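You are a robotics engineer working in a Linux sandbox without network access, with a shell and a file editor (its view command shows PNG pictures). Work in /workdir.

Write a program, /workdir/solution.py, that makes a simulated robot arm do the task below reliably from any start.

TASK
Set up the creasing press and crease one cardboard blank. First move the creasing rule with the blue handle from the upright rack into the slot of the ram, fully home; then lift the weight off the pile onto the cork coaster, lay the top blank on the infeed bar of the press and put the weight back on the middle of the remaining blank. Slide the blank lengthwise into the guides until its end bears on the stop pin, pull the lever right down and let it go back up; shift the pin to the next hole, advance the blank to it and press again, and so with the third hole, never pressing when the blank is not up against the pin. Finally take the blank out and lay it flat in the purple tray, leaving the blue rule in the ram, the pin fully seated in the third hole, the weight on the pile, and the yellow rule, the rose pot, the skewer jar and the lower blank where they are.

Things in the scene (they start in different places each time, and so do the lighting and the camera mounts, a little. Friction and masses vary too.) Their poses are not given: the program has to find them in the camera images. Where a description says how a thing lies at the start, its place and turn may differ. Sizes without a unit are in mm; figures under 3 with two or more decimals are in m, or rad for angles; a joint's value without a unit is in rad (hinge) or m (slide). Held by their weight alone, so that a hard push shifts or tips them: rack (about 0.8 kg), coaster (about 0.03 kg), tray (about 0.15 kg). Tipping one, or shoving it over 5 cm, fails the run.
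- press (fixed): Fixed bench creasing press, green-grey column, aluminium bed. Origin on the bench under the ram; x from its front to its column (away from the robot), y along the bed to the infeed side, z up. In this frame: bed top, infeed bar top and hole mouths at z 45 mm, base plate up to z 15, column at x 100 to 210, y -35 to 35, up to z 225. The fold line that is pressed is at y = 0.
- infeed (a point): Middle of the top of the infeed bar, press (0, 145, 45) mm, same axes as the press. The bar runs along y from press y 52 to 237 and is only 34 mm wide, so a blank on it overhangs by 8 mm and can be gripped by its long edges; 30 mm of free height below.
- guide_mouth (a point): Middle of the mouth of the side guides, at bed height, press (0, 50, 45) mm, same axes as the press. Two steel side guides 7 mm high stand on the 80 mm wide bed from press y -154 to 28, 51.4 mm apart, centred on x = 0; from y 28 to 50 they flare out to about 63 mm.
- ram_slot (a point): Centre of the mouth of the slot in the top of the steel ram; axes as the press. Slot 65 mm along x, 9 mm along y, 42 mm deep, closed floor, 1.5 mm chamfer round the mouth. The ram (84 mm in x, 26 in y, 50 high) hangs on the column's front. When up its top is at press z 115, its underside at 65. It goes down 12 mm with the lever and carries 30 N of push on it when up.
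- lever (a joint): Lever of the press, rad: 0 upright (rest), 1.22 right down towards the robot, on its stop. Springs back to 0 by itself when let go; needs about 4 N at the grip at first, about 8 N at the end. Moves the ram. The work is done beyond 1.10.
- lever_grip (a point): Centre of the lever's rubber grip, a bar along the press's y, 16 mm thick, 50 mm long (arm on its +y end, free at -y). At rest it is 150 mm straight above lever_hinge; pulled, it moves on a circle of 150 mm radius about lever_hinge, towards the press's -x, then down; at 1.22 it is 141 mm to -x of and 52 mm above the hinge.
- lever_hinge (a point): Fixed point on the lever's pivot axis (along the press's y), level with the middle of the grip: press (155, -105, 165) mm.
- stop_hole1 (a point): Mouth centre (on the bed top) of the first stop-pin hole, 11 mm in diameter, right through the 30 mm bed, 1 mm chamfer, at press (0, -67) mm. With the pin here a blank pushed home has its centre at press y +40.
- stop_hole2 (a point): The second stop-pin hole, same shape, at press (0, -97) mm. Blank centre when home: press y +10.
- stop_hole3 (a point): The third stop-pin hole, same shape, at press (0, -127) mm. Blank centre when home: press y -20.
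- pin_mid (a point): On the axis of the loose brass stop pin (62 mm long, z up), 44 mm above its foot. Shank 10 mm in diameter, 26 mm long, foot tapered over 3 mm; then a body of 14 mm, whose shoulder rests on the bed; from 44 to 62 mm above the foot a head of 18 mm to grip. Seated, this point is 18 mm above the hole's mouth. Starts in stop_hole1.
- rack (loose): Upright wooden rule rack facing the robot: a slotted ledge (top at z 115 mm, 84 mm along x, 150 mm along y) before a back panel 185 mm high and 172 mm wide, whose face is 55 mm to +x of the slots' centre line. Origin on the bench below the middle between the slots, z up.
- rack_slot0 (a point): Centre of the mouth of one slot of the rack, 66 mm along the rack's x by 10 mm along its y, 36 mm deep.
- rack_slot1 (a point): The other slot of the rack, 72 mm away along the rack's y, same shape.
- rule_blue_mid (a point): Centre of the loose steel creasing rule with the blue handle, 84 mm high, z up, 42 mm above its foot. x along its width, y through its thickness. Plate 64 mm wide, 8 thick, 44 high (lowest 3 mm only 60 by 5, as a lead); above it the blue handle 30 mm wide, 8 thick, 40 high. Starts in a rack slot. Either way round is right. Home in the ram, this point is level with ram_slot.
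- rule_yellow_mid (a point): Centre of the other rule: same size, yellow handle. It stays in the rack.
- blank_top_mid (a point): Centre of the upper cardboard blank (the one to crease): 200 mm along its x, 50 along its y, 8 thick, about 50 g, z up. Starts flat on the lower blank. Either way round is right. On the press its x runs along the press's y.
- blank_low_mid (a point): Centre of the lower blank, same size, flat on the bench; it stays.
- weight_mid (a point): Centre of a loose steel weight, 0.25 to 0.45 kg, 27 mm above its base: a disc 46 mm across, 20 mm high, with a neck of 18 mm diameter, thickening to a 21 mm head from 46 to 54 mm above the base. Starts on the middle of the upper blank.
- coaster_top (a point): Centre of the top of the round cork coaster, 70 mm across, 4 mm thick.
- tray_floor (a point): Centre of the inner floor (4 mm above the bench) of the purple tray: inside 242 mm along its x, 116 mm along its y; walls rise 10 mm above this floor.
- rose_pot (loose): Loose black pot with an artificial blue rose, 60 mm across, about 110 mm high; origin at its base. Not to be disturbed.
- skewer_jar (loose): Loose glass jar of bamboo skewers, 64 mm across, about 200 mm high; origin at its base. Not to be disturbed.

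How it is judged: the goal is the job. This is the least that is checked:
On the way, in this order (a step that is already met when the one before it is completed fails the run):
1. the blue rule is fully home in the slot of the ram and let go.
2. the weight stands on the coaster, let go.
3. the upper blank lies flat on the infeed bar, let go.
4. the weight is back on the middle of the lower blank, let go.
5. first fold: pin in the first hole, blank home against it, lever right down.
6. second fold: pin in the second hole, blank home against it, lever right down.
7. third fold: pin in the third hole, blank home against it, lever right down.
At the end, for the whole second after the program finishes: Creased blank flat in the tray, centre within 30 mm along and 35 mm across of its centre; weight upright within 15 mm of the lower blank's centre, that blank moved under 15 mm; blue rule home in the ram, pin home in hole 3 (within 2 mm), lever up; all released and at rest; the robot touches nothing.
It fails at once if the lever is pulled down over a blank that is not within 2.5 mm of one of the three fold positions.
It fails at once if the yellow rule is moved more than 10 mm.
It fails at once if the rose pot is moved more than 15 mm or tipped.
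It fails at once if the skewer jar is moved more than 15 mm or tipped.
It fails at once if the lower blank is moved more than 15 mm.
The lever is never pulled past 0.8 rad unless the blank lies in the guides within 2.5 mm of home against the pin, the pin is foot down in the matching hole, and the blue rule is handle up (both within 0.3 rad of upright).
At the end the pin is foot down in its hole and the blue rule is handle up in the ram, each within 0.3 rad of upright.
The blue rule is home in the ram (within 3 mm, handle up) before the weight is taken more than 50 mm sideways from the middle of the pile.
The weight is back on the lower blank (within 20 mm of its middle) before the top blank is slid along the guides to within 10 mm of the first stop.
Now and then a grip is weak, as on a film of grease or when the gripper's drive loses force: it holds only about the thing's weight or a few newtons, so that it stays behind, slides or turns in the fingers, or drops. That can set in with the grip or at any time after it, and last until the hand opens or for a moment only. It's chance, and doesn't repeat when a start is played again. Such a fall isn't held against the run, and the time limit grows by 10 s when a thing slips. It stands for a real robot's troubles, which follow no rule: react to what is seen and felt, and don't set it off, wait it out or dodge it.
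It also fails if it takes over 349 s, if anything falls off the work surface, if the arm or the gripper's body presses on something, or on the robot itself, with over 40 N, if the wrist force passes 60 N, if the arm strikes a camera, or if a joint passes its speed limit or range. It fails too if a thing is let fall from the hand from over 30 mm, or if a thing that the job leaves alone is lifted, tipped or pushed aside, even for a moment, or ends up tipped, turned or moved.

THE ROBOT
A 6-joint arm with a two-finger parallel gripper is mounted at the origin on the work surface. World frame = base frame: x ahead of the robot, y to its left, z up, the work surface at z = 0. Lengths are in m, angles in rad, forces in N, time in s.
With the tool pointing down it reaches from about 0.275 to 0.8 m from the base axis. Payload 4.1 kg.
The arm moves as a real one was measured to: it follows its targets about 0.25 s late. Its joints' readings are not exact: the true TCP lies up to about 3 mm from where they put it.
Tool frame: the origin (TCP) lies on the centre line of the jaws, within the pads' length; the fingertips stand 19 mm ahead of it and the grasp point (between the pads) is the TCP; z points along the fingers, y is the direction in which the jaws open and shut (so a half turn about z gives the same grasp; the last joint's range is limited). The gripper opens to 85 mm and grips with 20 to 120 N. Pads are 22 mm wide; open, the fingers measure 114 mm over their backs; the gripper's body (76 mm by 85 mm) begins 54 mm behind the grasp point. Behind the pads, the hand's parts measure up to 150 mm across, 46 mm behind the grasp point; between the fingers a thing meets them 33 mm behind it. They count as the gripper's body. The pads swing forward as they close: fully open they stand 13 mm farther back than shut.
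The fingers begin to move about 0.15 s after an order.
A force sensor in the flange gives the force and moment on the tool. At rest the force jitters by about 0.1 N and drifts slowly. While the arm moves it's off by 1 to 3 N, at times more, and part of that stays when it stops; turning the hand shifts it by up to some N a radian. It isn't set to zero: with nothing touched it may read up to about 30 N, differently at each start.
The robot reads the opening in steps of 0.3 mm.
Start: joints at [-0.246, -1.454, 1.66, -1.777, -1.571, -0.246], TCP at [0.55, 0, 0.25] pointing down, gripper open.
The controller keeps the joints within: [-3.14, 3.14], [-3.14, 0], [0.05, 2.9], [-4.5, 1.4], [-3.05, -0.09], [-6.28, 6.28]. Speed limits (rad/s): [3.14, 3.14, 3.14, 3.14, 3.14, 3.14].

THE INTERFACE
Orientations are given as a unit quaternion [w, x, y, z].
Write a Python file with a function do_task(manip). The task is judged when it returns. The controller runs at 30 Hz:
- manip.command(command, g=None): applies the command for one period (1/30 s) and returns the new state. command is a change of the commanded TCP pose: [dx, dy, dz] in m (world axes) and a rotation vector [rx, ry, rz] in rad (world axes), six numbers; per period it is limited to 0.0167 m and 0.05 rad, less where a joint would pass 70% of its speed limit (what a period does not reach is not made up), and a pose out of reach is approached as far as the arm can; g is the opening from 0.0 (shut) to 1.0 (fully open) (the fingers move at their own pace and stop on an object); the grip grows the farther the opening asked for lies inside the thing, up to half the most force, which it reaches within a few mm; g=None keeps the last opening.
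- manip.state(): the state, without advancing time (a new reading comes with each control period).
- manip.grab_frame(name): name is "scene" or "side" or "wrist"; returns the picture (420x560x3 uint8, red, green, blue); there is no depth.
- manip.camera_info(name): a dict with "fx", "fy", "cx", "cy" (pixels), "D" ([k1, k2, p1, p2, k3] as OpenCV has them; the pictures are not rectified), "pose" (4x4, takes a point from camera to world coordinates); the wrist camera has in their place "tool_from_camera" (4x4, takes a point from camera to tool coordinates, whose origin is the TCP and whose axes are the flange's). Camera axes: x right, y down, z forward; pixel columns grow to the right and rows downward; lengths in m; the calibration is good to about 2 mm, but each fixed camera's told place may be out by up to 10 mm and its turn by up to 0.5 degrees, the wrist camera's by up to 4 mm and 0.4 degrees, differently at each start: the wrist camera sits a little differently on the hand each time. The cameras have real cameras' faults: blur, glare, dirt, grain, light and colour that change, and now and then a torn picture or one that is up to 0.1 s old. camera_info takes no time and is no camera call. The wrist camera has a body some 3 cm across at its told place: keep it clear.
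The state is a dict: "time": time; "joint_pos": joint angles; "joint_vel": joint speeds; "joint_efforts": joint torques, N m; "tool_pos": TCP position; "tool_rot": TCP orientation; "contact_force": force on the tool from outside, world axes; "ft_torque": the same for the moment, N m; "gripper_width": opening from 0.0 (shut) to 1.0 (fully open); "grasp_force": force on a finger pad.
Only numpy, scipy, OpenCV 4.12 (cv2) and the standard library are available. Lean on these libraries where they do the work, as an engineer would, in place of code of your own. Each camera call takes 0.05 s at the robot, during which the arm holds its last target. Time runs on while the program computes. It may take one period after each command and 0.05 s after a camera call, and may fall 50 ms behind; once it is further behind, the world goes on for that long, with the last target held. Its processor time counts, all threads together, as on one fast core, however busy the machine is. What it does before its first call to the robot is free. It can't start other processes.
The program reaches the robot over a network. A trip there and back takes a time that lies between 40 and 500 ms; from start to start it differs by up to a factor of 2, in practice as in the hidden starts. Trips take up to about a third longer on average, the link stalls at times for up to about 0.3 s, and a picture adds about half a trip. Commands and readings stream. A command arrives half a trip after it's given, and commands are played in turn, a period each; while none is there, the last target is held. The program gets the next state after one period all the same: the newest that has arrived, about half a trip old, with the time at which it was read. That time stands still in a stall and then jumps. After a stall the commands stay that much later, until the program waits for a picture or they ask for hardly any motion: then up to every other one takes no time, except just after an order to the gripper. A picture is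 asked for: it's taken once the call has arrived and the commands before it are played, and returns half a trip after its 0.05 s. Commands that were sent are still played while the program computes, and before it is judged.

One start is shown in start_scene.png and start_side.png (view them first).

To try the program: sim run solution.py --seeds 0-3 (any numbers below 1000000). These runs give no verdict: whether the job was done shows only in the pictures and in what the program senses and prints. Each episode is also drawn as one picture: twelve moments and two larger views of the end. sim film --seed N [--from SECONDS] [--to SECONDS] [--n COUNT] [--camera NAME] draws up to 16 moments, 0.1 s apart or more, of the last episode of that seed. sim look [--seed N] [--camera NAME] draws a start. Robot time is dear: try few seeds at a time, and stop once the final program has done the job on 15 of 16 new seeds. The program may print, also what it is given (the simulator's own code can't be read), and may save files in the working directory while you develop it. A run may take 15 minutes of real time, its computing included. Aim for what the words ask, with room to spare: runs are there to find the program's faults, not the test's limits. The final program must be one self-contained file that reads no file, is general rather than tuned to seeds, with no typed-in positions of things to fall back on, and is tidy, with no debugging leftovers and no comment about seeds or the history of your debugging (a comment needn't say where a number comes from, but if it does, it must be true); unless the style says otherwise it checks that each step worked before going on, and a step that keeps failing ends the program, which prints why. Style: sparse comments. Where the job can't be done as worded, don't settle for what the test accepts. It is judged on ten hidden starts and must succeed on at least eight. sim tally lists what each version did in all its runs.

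View /workdir/start_scene.png

View /workdir/start_side.png

```bash
cd /workdir; ls -la; sim --help; sim run --help; sim film --help; sim look --help; nproc; python3 -V; python3 -c "import matplotlib; print(matplotlib.__version__)"
```

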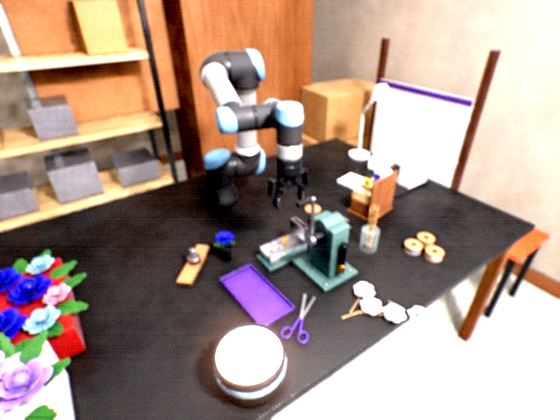

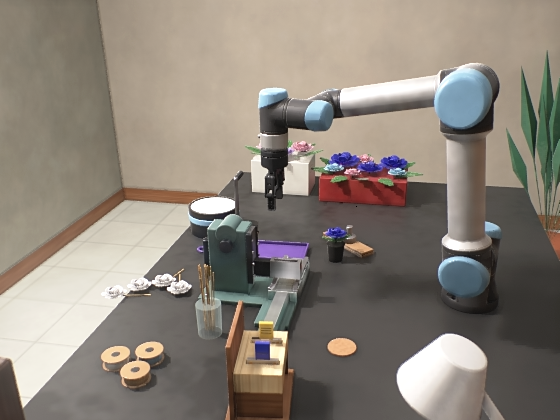

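```text
total 588
drwxr-xr-x  3 agent agent   4096 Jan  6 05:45 .
drwxr-xr-x 23 root  root    4096 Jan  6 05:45 ..
drwxr-xr-x  2 agent agent   4096 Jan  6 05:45 pics
-rw-r--r--  1 agent agent 326235 Jan  1  1970 start_scene.png
-rw-r--r--  1 agent agent 259302 Jan  1  1970 start_side.png
usage: sim [-h] {run,look,film,tally} ...

positional arguments:
  {run,look,film,tally}

options:
  -h, --help            show this help message and exit
usage: sim run [-h] [--seeds SEEDS] [--film] program

positional arguments:
  program

options:
  -h, --help     show this help message and exit
  --seeds SEEDS
  --film
usage: sim film [-h] [--seed SEED] [--from START] [--to STOP] [--n N]
                [--camera CAMERA]

options:
  -h, --help       show this help message and exit
  --seed SEED
  --from START
  --to STOP
  --n N
  --camera CAMERA
usage: sim look [-h] [--seed SEED] [--camera CAMERA]

options:
  -h, --help       show this help message and exit
  --seed SEED
  --camera CAMERA
4
Python 3.13.15
Traceback (most recent call last):
  File "<string>", line 1, in <module>
    import matplotlib; print(matplotlib.__version__)
    ^^^^^^^^^^^^^^^^^
ModuleNotFoundError: No module named 'matplotlib'
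```

```bash
cd /workdir; for s in 1 2 3; do sim look --seed $s; done; sim look --seed 1 --camera wrist; ls pics; sim tally
```

```text
picture: /workdir/pics/look_1.png
picture: /workdir/pics/look_2.png
picture: /workdir/pics/look_3.png
picture: /workdir/pics/look_4.png
look_1.png
look_2.png
look_3.png
look_4.png
no runs yet
```

View /workdir/pics/look_1.png

View /workdir/pics/look_2.png

View /workdir/pics/look_3.png

View /workdir/pics/look_4.png

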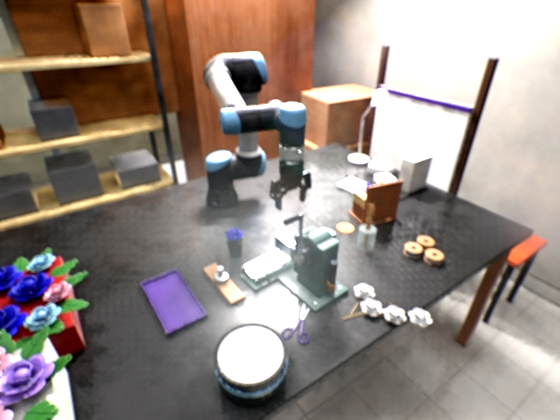

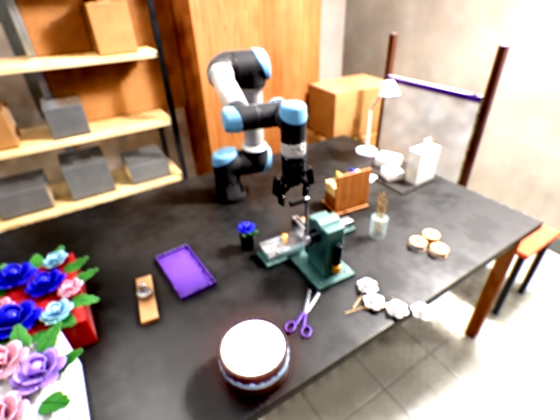

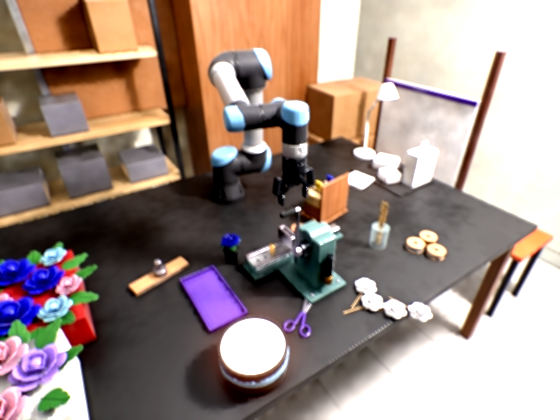

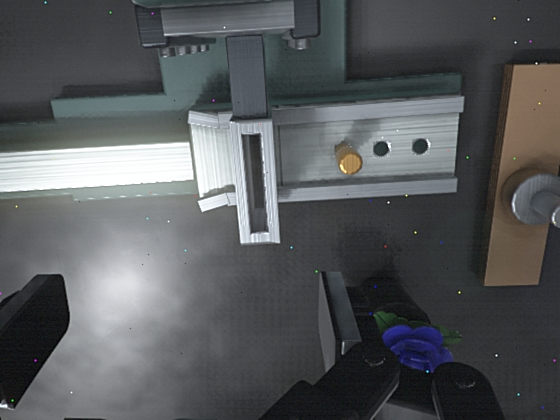

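```bash
cd /workdir; mkdir -p dev data; cat > dev/probe0.py <<'E'
import numpy as np, cv2, time
def do_task(m):
    np.set_printoptions(precision=4, suppress=True, linewidth=150)
    for n in ("scene","side","wrist"):
        print(n, m.camera_info(n))
    s=m.state(); print(s)
    for i in range(50):
        s=m.command([0,0,0.008 if i<20 else 0,0,0,0])
        print(i, round(s['time'],3), np.array(s['tool_pos']), np.array(s['contact_force']))
    for i in range(3):
        m.grab_frame('wrist'); print(m.state()['time'])
E
sim run dev/probe0.py --seeds 1; for s in 1 2 3 4 5 6; do sim look --seed $s --camera side; done
```

```text
seed 1: ran (3.4 s)
  peaks (forces smoothed over 0.04 s; joint_speed as a share of its limit): {'wrist_N': 1.12, 'joint_speed': 0.21}
  printed:
    scene {'fx': 341.8625, 'fy': 341.38124999999997, 'cx': 283.56, 'cy': 212.11625, 'D': array([-0.0551,  0.0623, -0.0006,  0.0009, -0.0206]), 'pose': array([[ 0.5663,  0.4386, -0.6978,  1.3183],
           [ 0.8241, -0.2909,  0.486 , -0.5617],
           [ 0.0102, -0.8503, -0.5262,  0.8023],
           [ 0.    ,  0.    ,  0.    ,  1.    ]])}
    side {'fx': 579.4250000000001, 'fy': 579.4250000000001, 'cx': 294.9875, 'cy': 224.90000000000003, 'D': array([0.0486, 0.    , 0.    , 0.    , 0.    ]), 'pose': array([[-0.9824, -0.0568,  0.1782,  0.2093],
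           [-0.1861,  0.3937, -0.9002,  1.4695],
           [-0.0191, -0.9175, -0.3973,  0.8387],
           [ 0.    ,  0.    ,  0.    ,  1.    ]])}
    wrist {'fx': 426.3875, 'fy': 426.3875, 'cx': 272.7625, 'cy': 183.51250000000002, 'D': array([ 0.16, -0.22,  0.  ,  0.  ,  0.  ]), 'tool_from_camera': array([[ 0.0002, -0.9484, -0.3172,  0.0813],
           [ 1.    ,  0.0002,  0.0002,  0.0246],
           [-0.0001, -0.3172,  0.9484, -0.1232],
           [ 0.    ,  0.    ,  0.    ,  1.    ]])}
    {'time': 0.0, 'joint_pos': array([-0.2461, -1.4535,  1.66  , -1.7773, -1.5708, -0.2461]), 'joint_vel': array([-0.0006,  0.0006, -0.0028, -0.0003,  0.0034,  0.0028]), 'joint_efforts': array([  0.0405, -27.7621, -22.6651,  -2.55  ,   0.0327,   0.0373]), 'tool_pos': array([0.55  , 0.    , 0.2503]), 'tool_rot': array([ 0.,  1., -0.,  0.]), 'contact_force': array([ 1.0344, -7.7464, -3.3645]), 'ft_torque': array([-0.0189,  0.0522, -0.1173]), 'grasp_force': 0.0, 'gripper_width': 1.0004683840749415}
    0 0.0 [0.55   0.     0.2503] [ 1.0344 -7.7464 -3.3645]
    1 0.033 [0.55   0.     0.2503] [ 0.99   -7.7831 -3.2149]
    2 0.067 [0.55   0.     0.2503] [ 1.0316 -7.6983 -3.3789]
    3 0.1 [0.55   0.     0.2503] [ 1.2807 -7.7309 -3.6342]
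    4 0.133 [0.5499 0.     0.2507] [ 0.3931 -7.4627 -4.4855]
    5 0.167 [0.5499 0.     0.252 ] [ 1.0786 -6.1302 -3.6153]
    6 0.2 [0.5499 0.     0.2543] [ 1.4662 -7.6891 -4.7473]
    7 0.233 [0.5499 0.     0.2577] [ 2.0319 -7.6278 -5.1249]
    8 0.267 [ 0.55   -0.      0.2619] [ 1.7906 -6.8584 -4.9766]
    9 0.3 [ 0.5502 -0.      0.267 ] [ 1.0984 -7.1783 -3.9376]
    10 0.333 [ 0.5503 -0.0001  0.2726] [ 0.5192 -8.1386 -3.3266]
    11 0.367 [ 0.5504 -0.0001  0.2788] [ 0.5793 -7.9594 -4.1332]
    12 0.4 [ 0.5506 -0.0001  0.2853] [ 1.5034 -7.6622 -2.5841]
    13 0.433 [ 0.5507 -0.0002  0.2922] [ 1.2112 -7.7801 -3.9707]
    14 0.467 [ 0.5508 -0.0002  0.2994] [ 1.3825 -6.921  -3.2212]
    15 0.5 [ 0.5509 -0.0002  0.3067] [ 0.8862 -6.3057 -2.8285]
    16 0.533 [ 0.551  -0.0002  0.3142] [-0.3811 -6.1129 -2.8234]
    17 0.567 [ 0.5511 -0.0003  0.3218] [ 2.3929 -6.2803 -2.1226]
    18 0.6 [ 0.5512 -0.0003  0.3295] [ 1.5061 -6.9237 -3.997 ]
    19 0.633 [ 0.5512 -0.0003  0.3373] [ 0.4783 -6.8296 -4.9809]
    20 0.667 [ 0.5513 -0.0003  0.3452] [ 0.5543 -7.245  -5.009 ]
    21 0.7 [ 0.5513 -0.0003  0.3531] [ 1.4856 -7.7531 -5.245 ]
    22 0.733 [ 0.5513 -0.0003  0.361 ] [ 0.4267 -6.7251 -5.7185]
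    23 0.767 [ 0.5514 -0.0003  0.3689] [ 1.8032 -6.5001 -3.698 ]
    24 0.8 [ 0.5514 -0.0003  0.3765] [ 0.9472 -8.2657 -2.5872]
    25 0.833 [ 0.5514 -0.0003  0.3832] [ 0.6523 -7.7266 -2.0377]
    26 0.867 [ 0.5513 -0.0003  0.3888] [ 0.9153 -7.1132 -3.1788]
    27 0.9 [ 0.5511 -0.0003  0.3934] [ 1.2451 -6.9392 -2.3039]
    28 0.933 [ 0.5509 -0.0002  0.3971] [ 0.2151 -7.2297 -3.2822]
    29 0.967 [ 0.5508 -0.0002  0.4   ] [ 1.5116 -7.2357 -2.9576]
    30 1.0 [ 0.5506 -0.0002  0.4023] [ 1.0386 -7.7948 -2.0466]
    31 1.033 [ 0.5505 -0.0001  0.4041] [ 0.9237 -8.1507 -2.0975]
    32 1.067 [ 0.5504 -0.0001  0.4055] [ 0.8778 -7.8385 -3.378 ]
    33 1.1 [ 0.5503 -0.0001  0.4066] [ 0.9234 -7.7234 -3.5184]
    34 1.133 [ 0.5502 -0.0001  0.4075] [ 1.2918 -7.2859 -3.4705]
    35 1.167 [ 0.5502 -0.      0.4081] [ 1.0381 -7.2786 -3.6867]
    36 1.2 [ 0.5501 -0.      0.4086] [ 1.1861 -7.1416 -3.318 ]
    37 1.233 [ 0.5501 -0.      0.409 ] [ 0.9509 -7.1737 -3.187 ]
    38 1.267 [ 0.5501 -0.      0.4093] [ 1.2637 -7.3317 -2.915 ]
    39 1.3 [ 0.5501 -0.      0.4095] [ 1.1356 -7.3934 -2.7608]
    40 1.333 [ 0.55   -0.      0.4097] [ 1.3599 -7.3479 -2.8198]
    41 1.367 [0.55   0.     0.4099] [ 1.0616 -7.4514 -2.699 ]
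    42 1.4 [0.55 0.   0.41] [ 1.2184 -7.5959 -2.7568]
    43 1.433 [0.55 0.   0.41] [ 1.6069 -7.271  -3.2616]
    44 1.467 [ 0.55   -0.      0.4101] [ 1.2833 -7.334  -3.1241]
    45 1.5 [0.55   0.     0.4102] [ 1.1308 -7.8145 -3.1351]
    46 1.533 [0.55   0.     0.4102] [ 1.0665 -7.4536 -2.8629]
    47 1.567 [0.55   0.     0.4102] [ 1.2736 -7.5373 -3.269 ]
    48 1.6 [0.55   0.     0.4102] [ 1.1218 -7.5597 -3.2083]
    49 1.633 [0.55   0.     0.4103] [ 1.2939 -7.1689 -3.0236]
    1.775
    1.925
    2.0667
seed 1 drawn, picture: /workdir/pics/film_1_1.png
1 run
picture: /workdir/pics/look_5.png
picture: /workdir/pics/look_6.png
picture: /workdir/pics/look_7.png
picture: /workdir/pics/look_8.png
picture: /workdir/pics/look_9.png
picture: /workdir/pics/look_10.png
```

```bash
cd /workdir; cat > dev/mont.py <<'E'
import sys, cv2, numpy as np
def mont(ims, cols, out):
    h,w=ims[0].shape[:2]
    while len(ims)%cols: ims.append(np.zeros_like(ims[0]))
    cv2.imwrite(out, np.vstack([np.hstack(ims[i:i+cols]) for i in range(0,len(ims),cols)]))
if __name__=="__main__":
    mont([cv2.imread(f) for f in sys.argv[3:]], int(sys.argv[2]), sys.argv[1])
E
python3 dev/mont.py /tmp/m.png 3 pics/look_{5,6,7,8,9,10}.png
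```

View /tmp/m.png

View /workdir/pics/film_1_1.png

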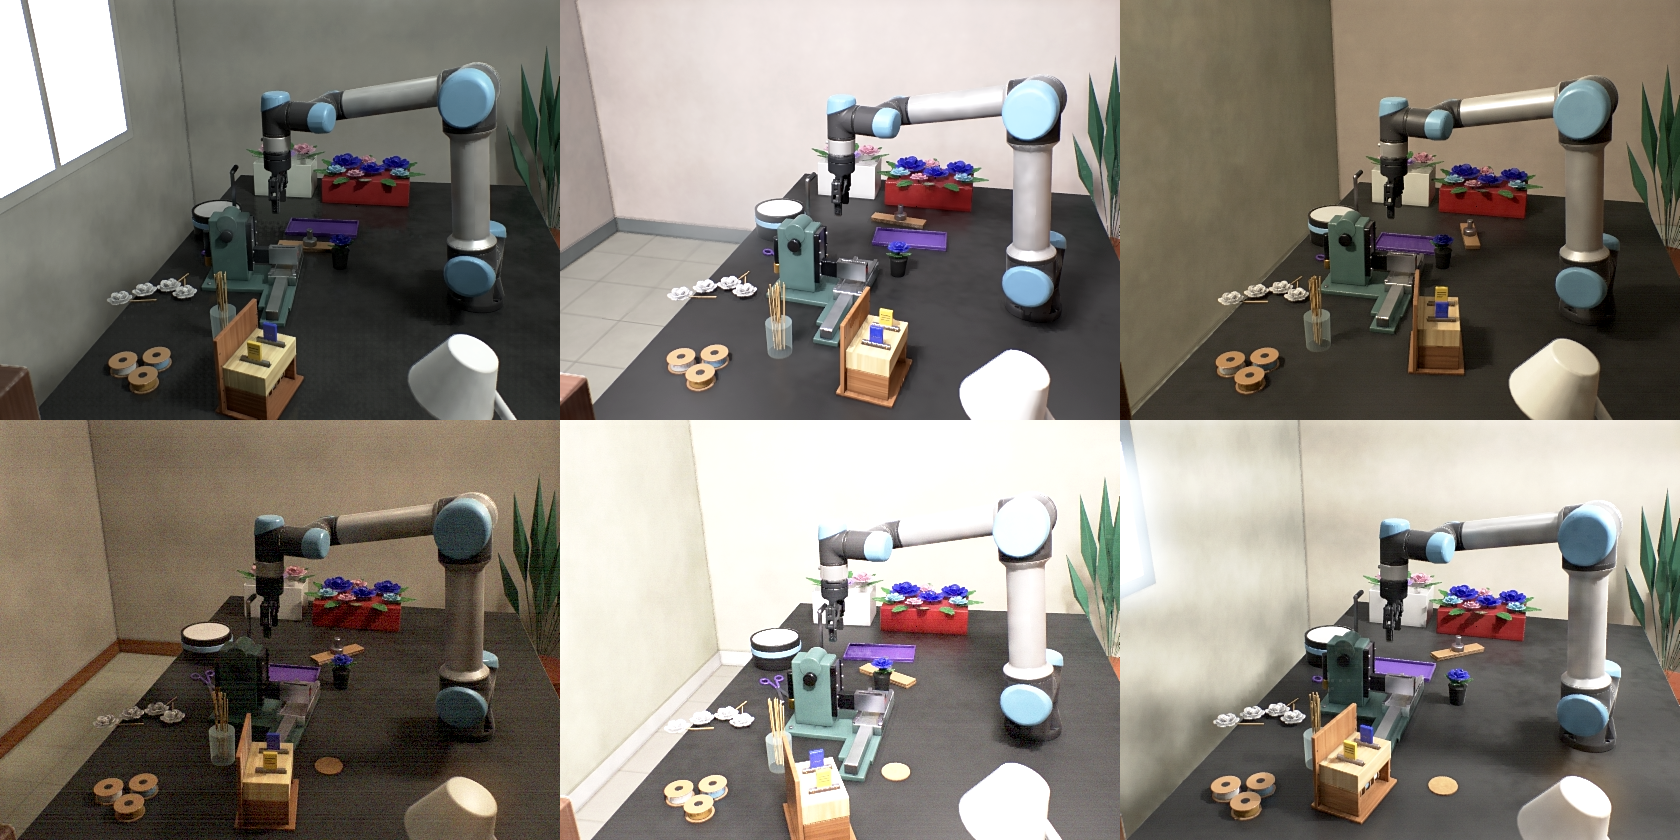

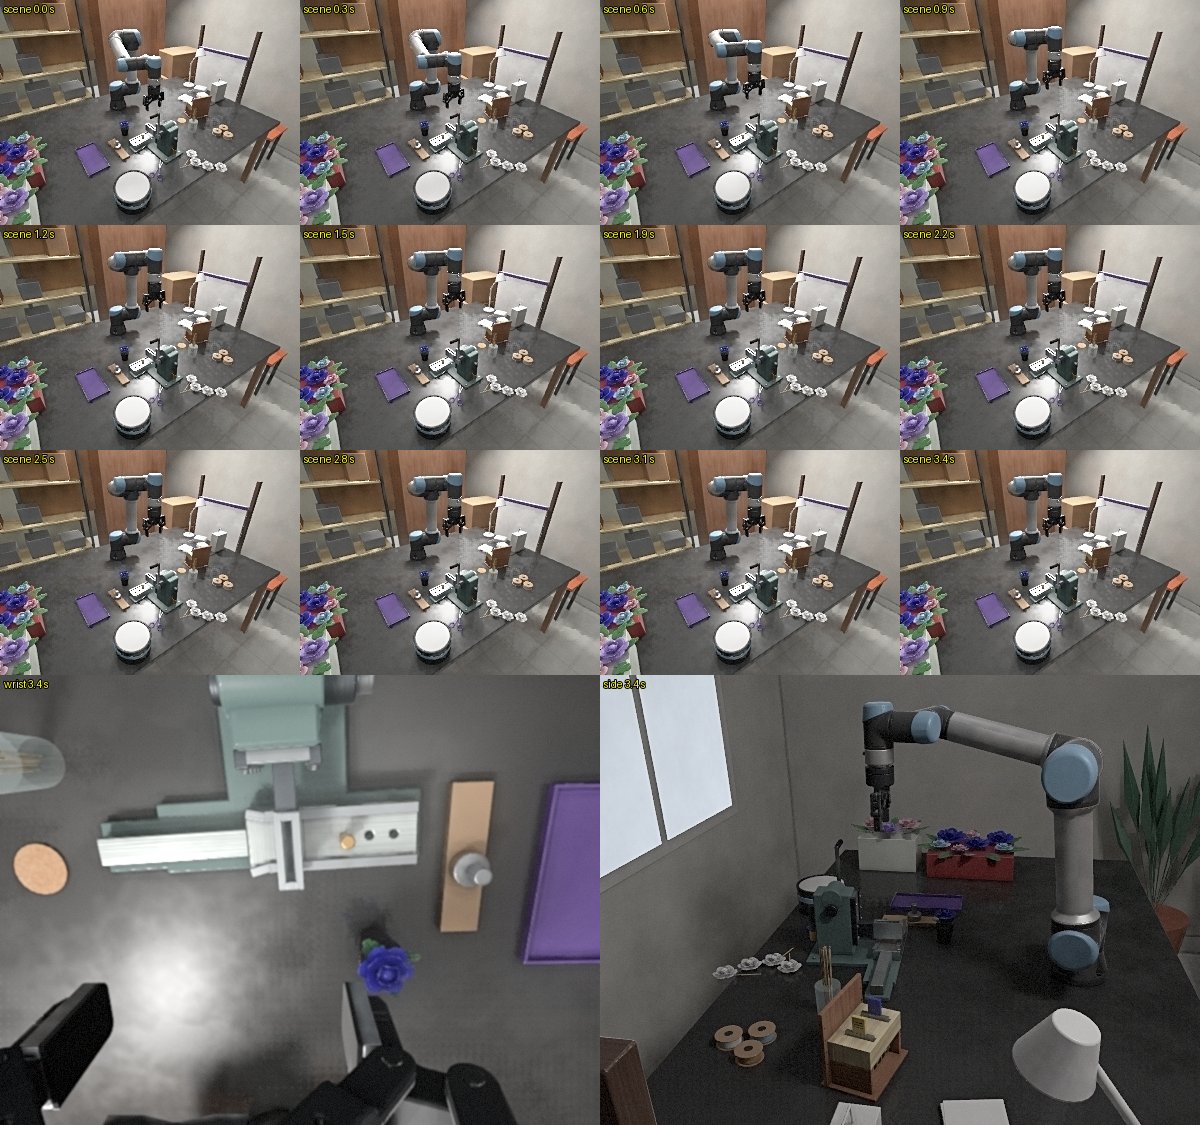

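```bash
cd /workdir; cat > dev/probe1.py <<'E'
import numpy as np, cv2, pickle, os
from scipy.spatial.transform import Rotation as Rot
DOWN=Rot.from_quat([1,0,0,0])
def tool(yaw,pitch=0): return Rot.from_euler('z',yaw)*Rot.from_euler('y',pitch)*DOWN
def do_task(m):
    s=m.state(); P=[np.array([.55,0,.25]),DOWN]
    def move(p,R):
        p=np.array(p,float); d=p-P[0]; w=(R*P[1].inv()).as_rotvec()
        n=int(30*max(1.6*np.linalg.norm(d)/.42,1.6*np.linalg.norm(w)/1.3,.4))
        u=np.diff((1-np.cos(np.linspace(0,np.pi,n+1)))/2)
        for k in u: m.command(np.r_[d*k,w*k])
        P[:]=p,R
        for _ in range(18): m.command(np.zeros(6))
    out={'info':{n:m.camera_info(n) for n in('scene','side','wrist')},'shots':[]}
    def shot():
        im=m.grab_frame('wrist'); s=m.command(np.zeros(6)); out['shots'].append((im,s)); print(np.round(s['tool_pos']-P[0],4))
    out['side']=m.grab_frame('side'); out['scene']=m.grab_frame('scene')
    shot()
    move([.52,0,.48],tool(0,-.12)); shot()
    for a in (-.7,.7):
        move([.5*np.cos(a),.5*np.sin(a),.48],tool(a,-.12)); shot()
    key=int(abs(out['info']['wrist']['tool_from_camera'][0,3])*1e7)
    print(key); pickle.dump(out,open(f'data/sv_{key}.pkl','wb'))
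E
sim run dev/probe1.py --seeds 0-7 | grep -v '\['
```

```text
seed 0: ran (8.88 s)
  peaks (forces smoothed over 0.04 s; joint_speed as a share of its limit): {'wrist_N': 1.34, 'joint_speed': 0.35}
  printed:
    813342
seed 1: ran (8.77 s)
  peaks (forces smoothed over 0.04 s; joint_speed as a share of its limit): {'wrist_N': 1.33, 'joint_speed': 0.35}
  printed:
    813343
seed 2: ran (8.75 s)
  peaks (forces smoothed over 0.04 s; joint_speed as a share of its limit): {'wrist_N': 1.33, 'joint_speed': 0.35}
  printed:
    813339
seed 3: ran (8.93 s)
  peaks (forces smoothed over 0.04 s; joint_speed as a share of its limit): {'wrist_N': 1.33, 'joint_speed': 0.35}
  printed:
    813345
seed 4: ran (9.0 s)
  peaks (forces smoothed over 0.04 s; joint_speed as a share of its limit): {'wrist_N': 1.33, 'joint_speed': 0.34}
  printed:
    813343
seed 5: ran (9.07 s)
  peaks (forces smoothed over 0.04 s; joint_speed as a share of its limit): {'wrist_N': 1.33, 'joint_speed': 0.35}
  printed:
    813339
seed 6: ran (8.74 s)
  peaks (forces smoothed over 0.04 s; joint_speed as a share of its limit): {'wrist_N': 1.33, 'joint_speed': 0.35}
  printed:
    813345
seed 7: ran (8.75 s)
  peaks (forces smoothed over 0.04 s; joint_speed as a share of its limit): {'wrist_N': 1.34, 'joint_speed': 0.35}
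  printed:
    813350
seed 0 drawn, picture: /workdir/pics/film_9_0.png
seed 1 drawn, picture: /workdir/pics/film_9_1.png
seed 2 drawn, picture: /workdir/pics/film_9_2.png
seed 3 drawn, picture: /workdir/pics/film_9_3.png
seed 4 drawn, picture: /workdir/pics/film_9_4.png
seed 5 drawn, picture: /workdir/pics/film_9_5.png
seed 6 drawn, picture: /workdir/pics/film_9_6.png
seed 7 drawn, picture: /workdir/pics/film_9_7.png
8 run
```

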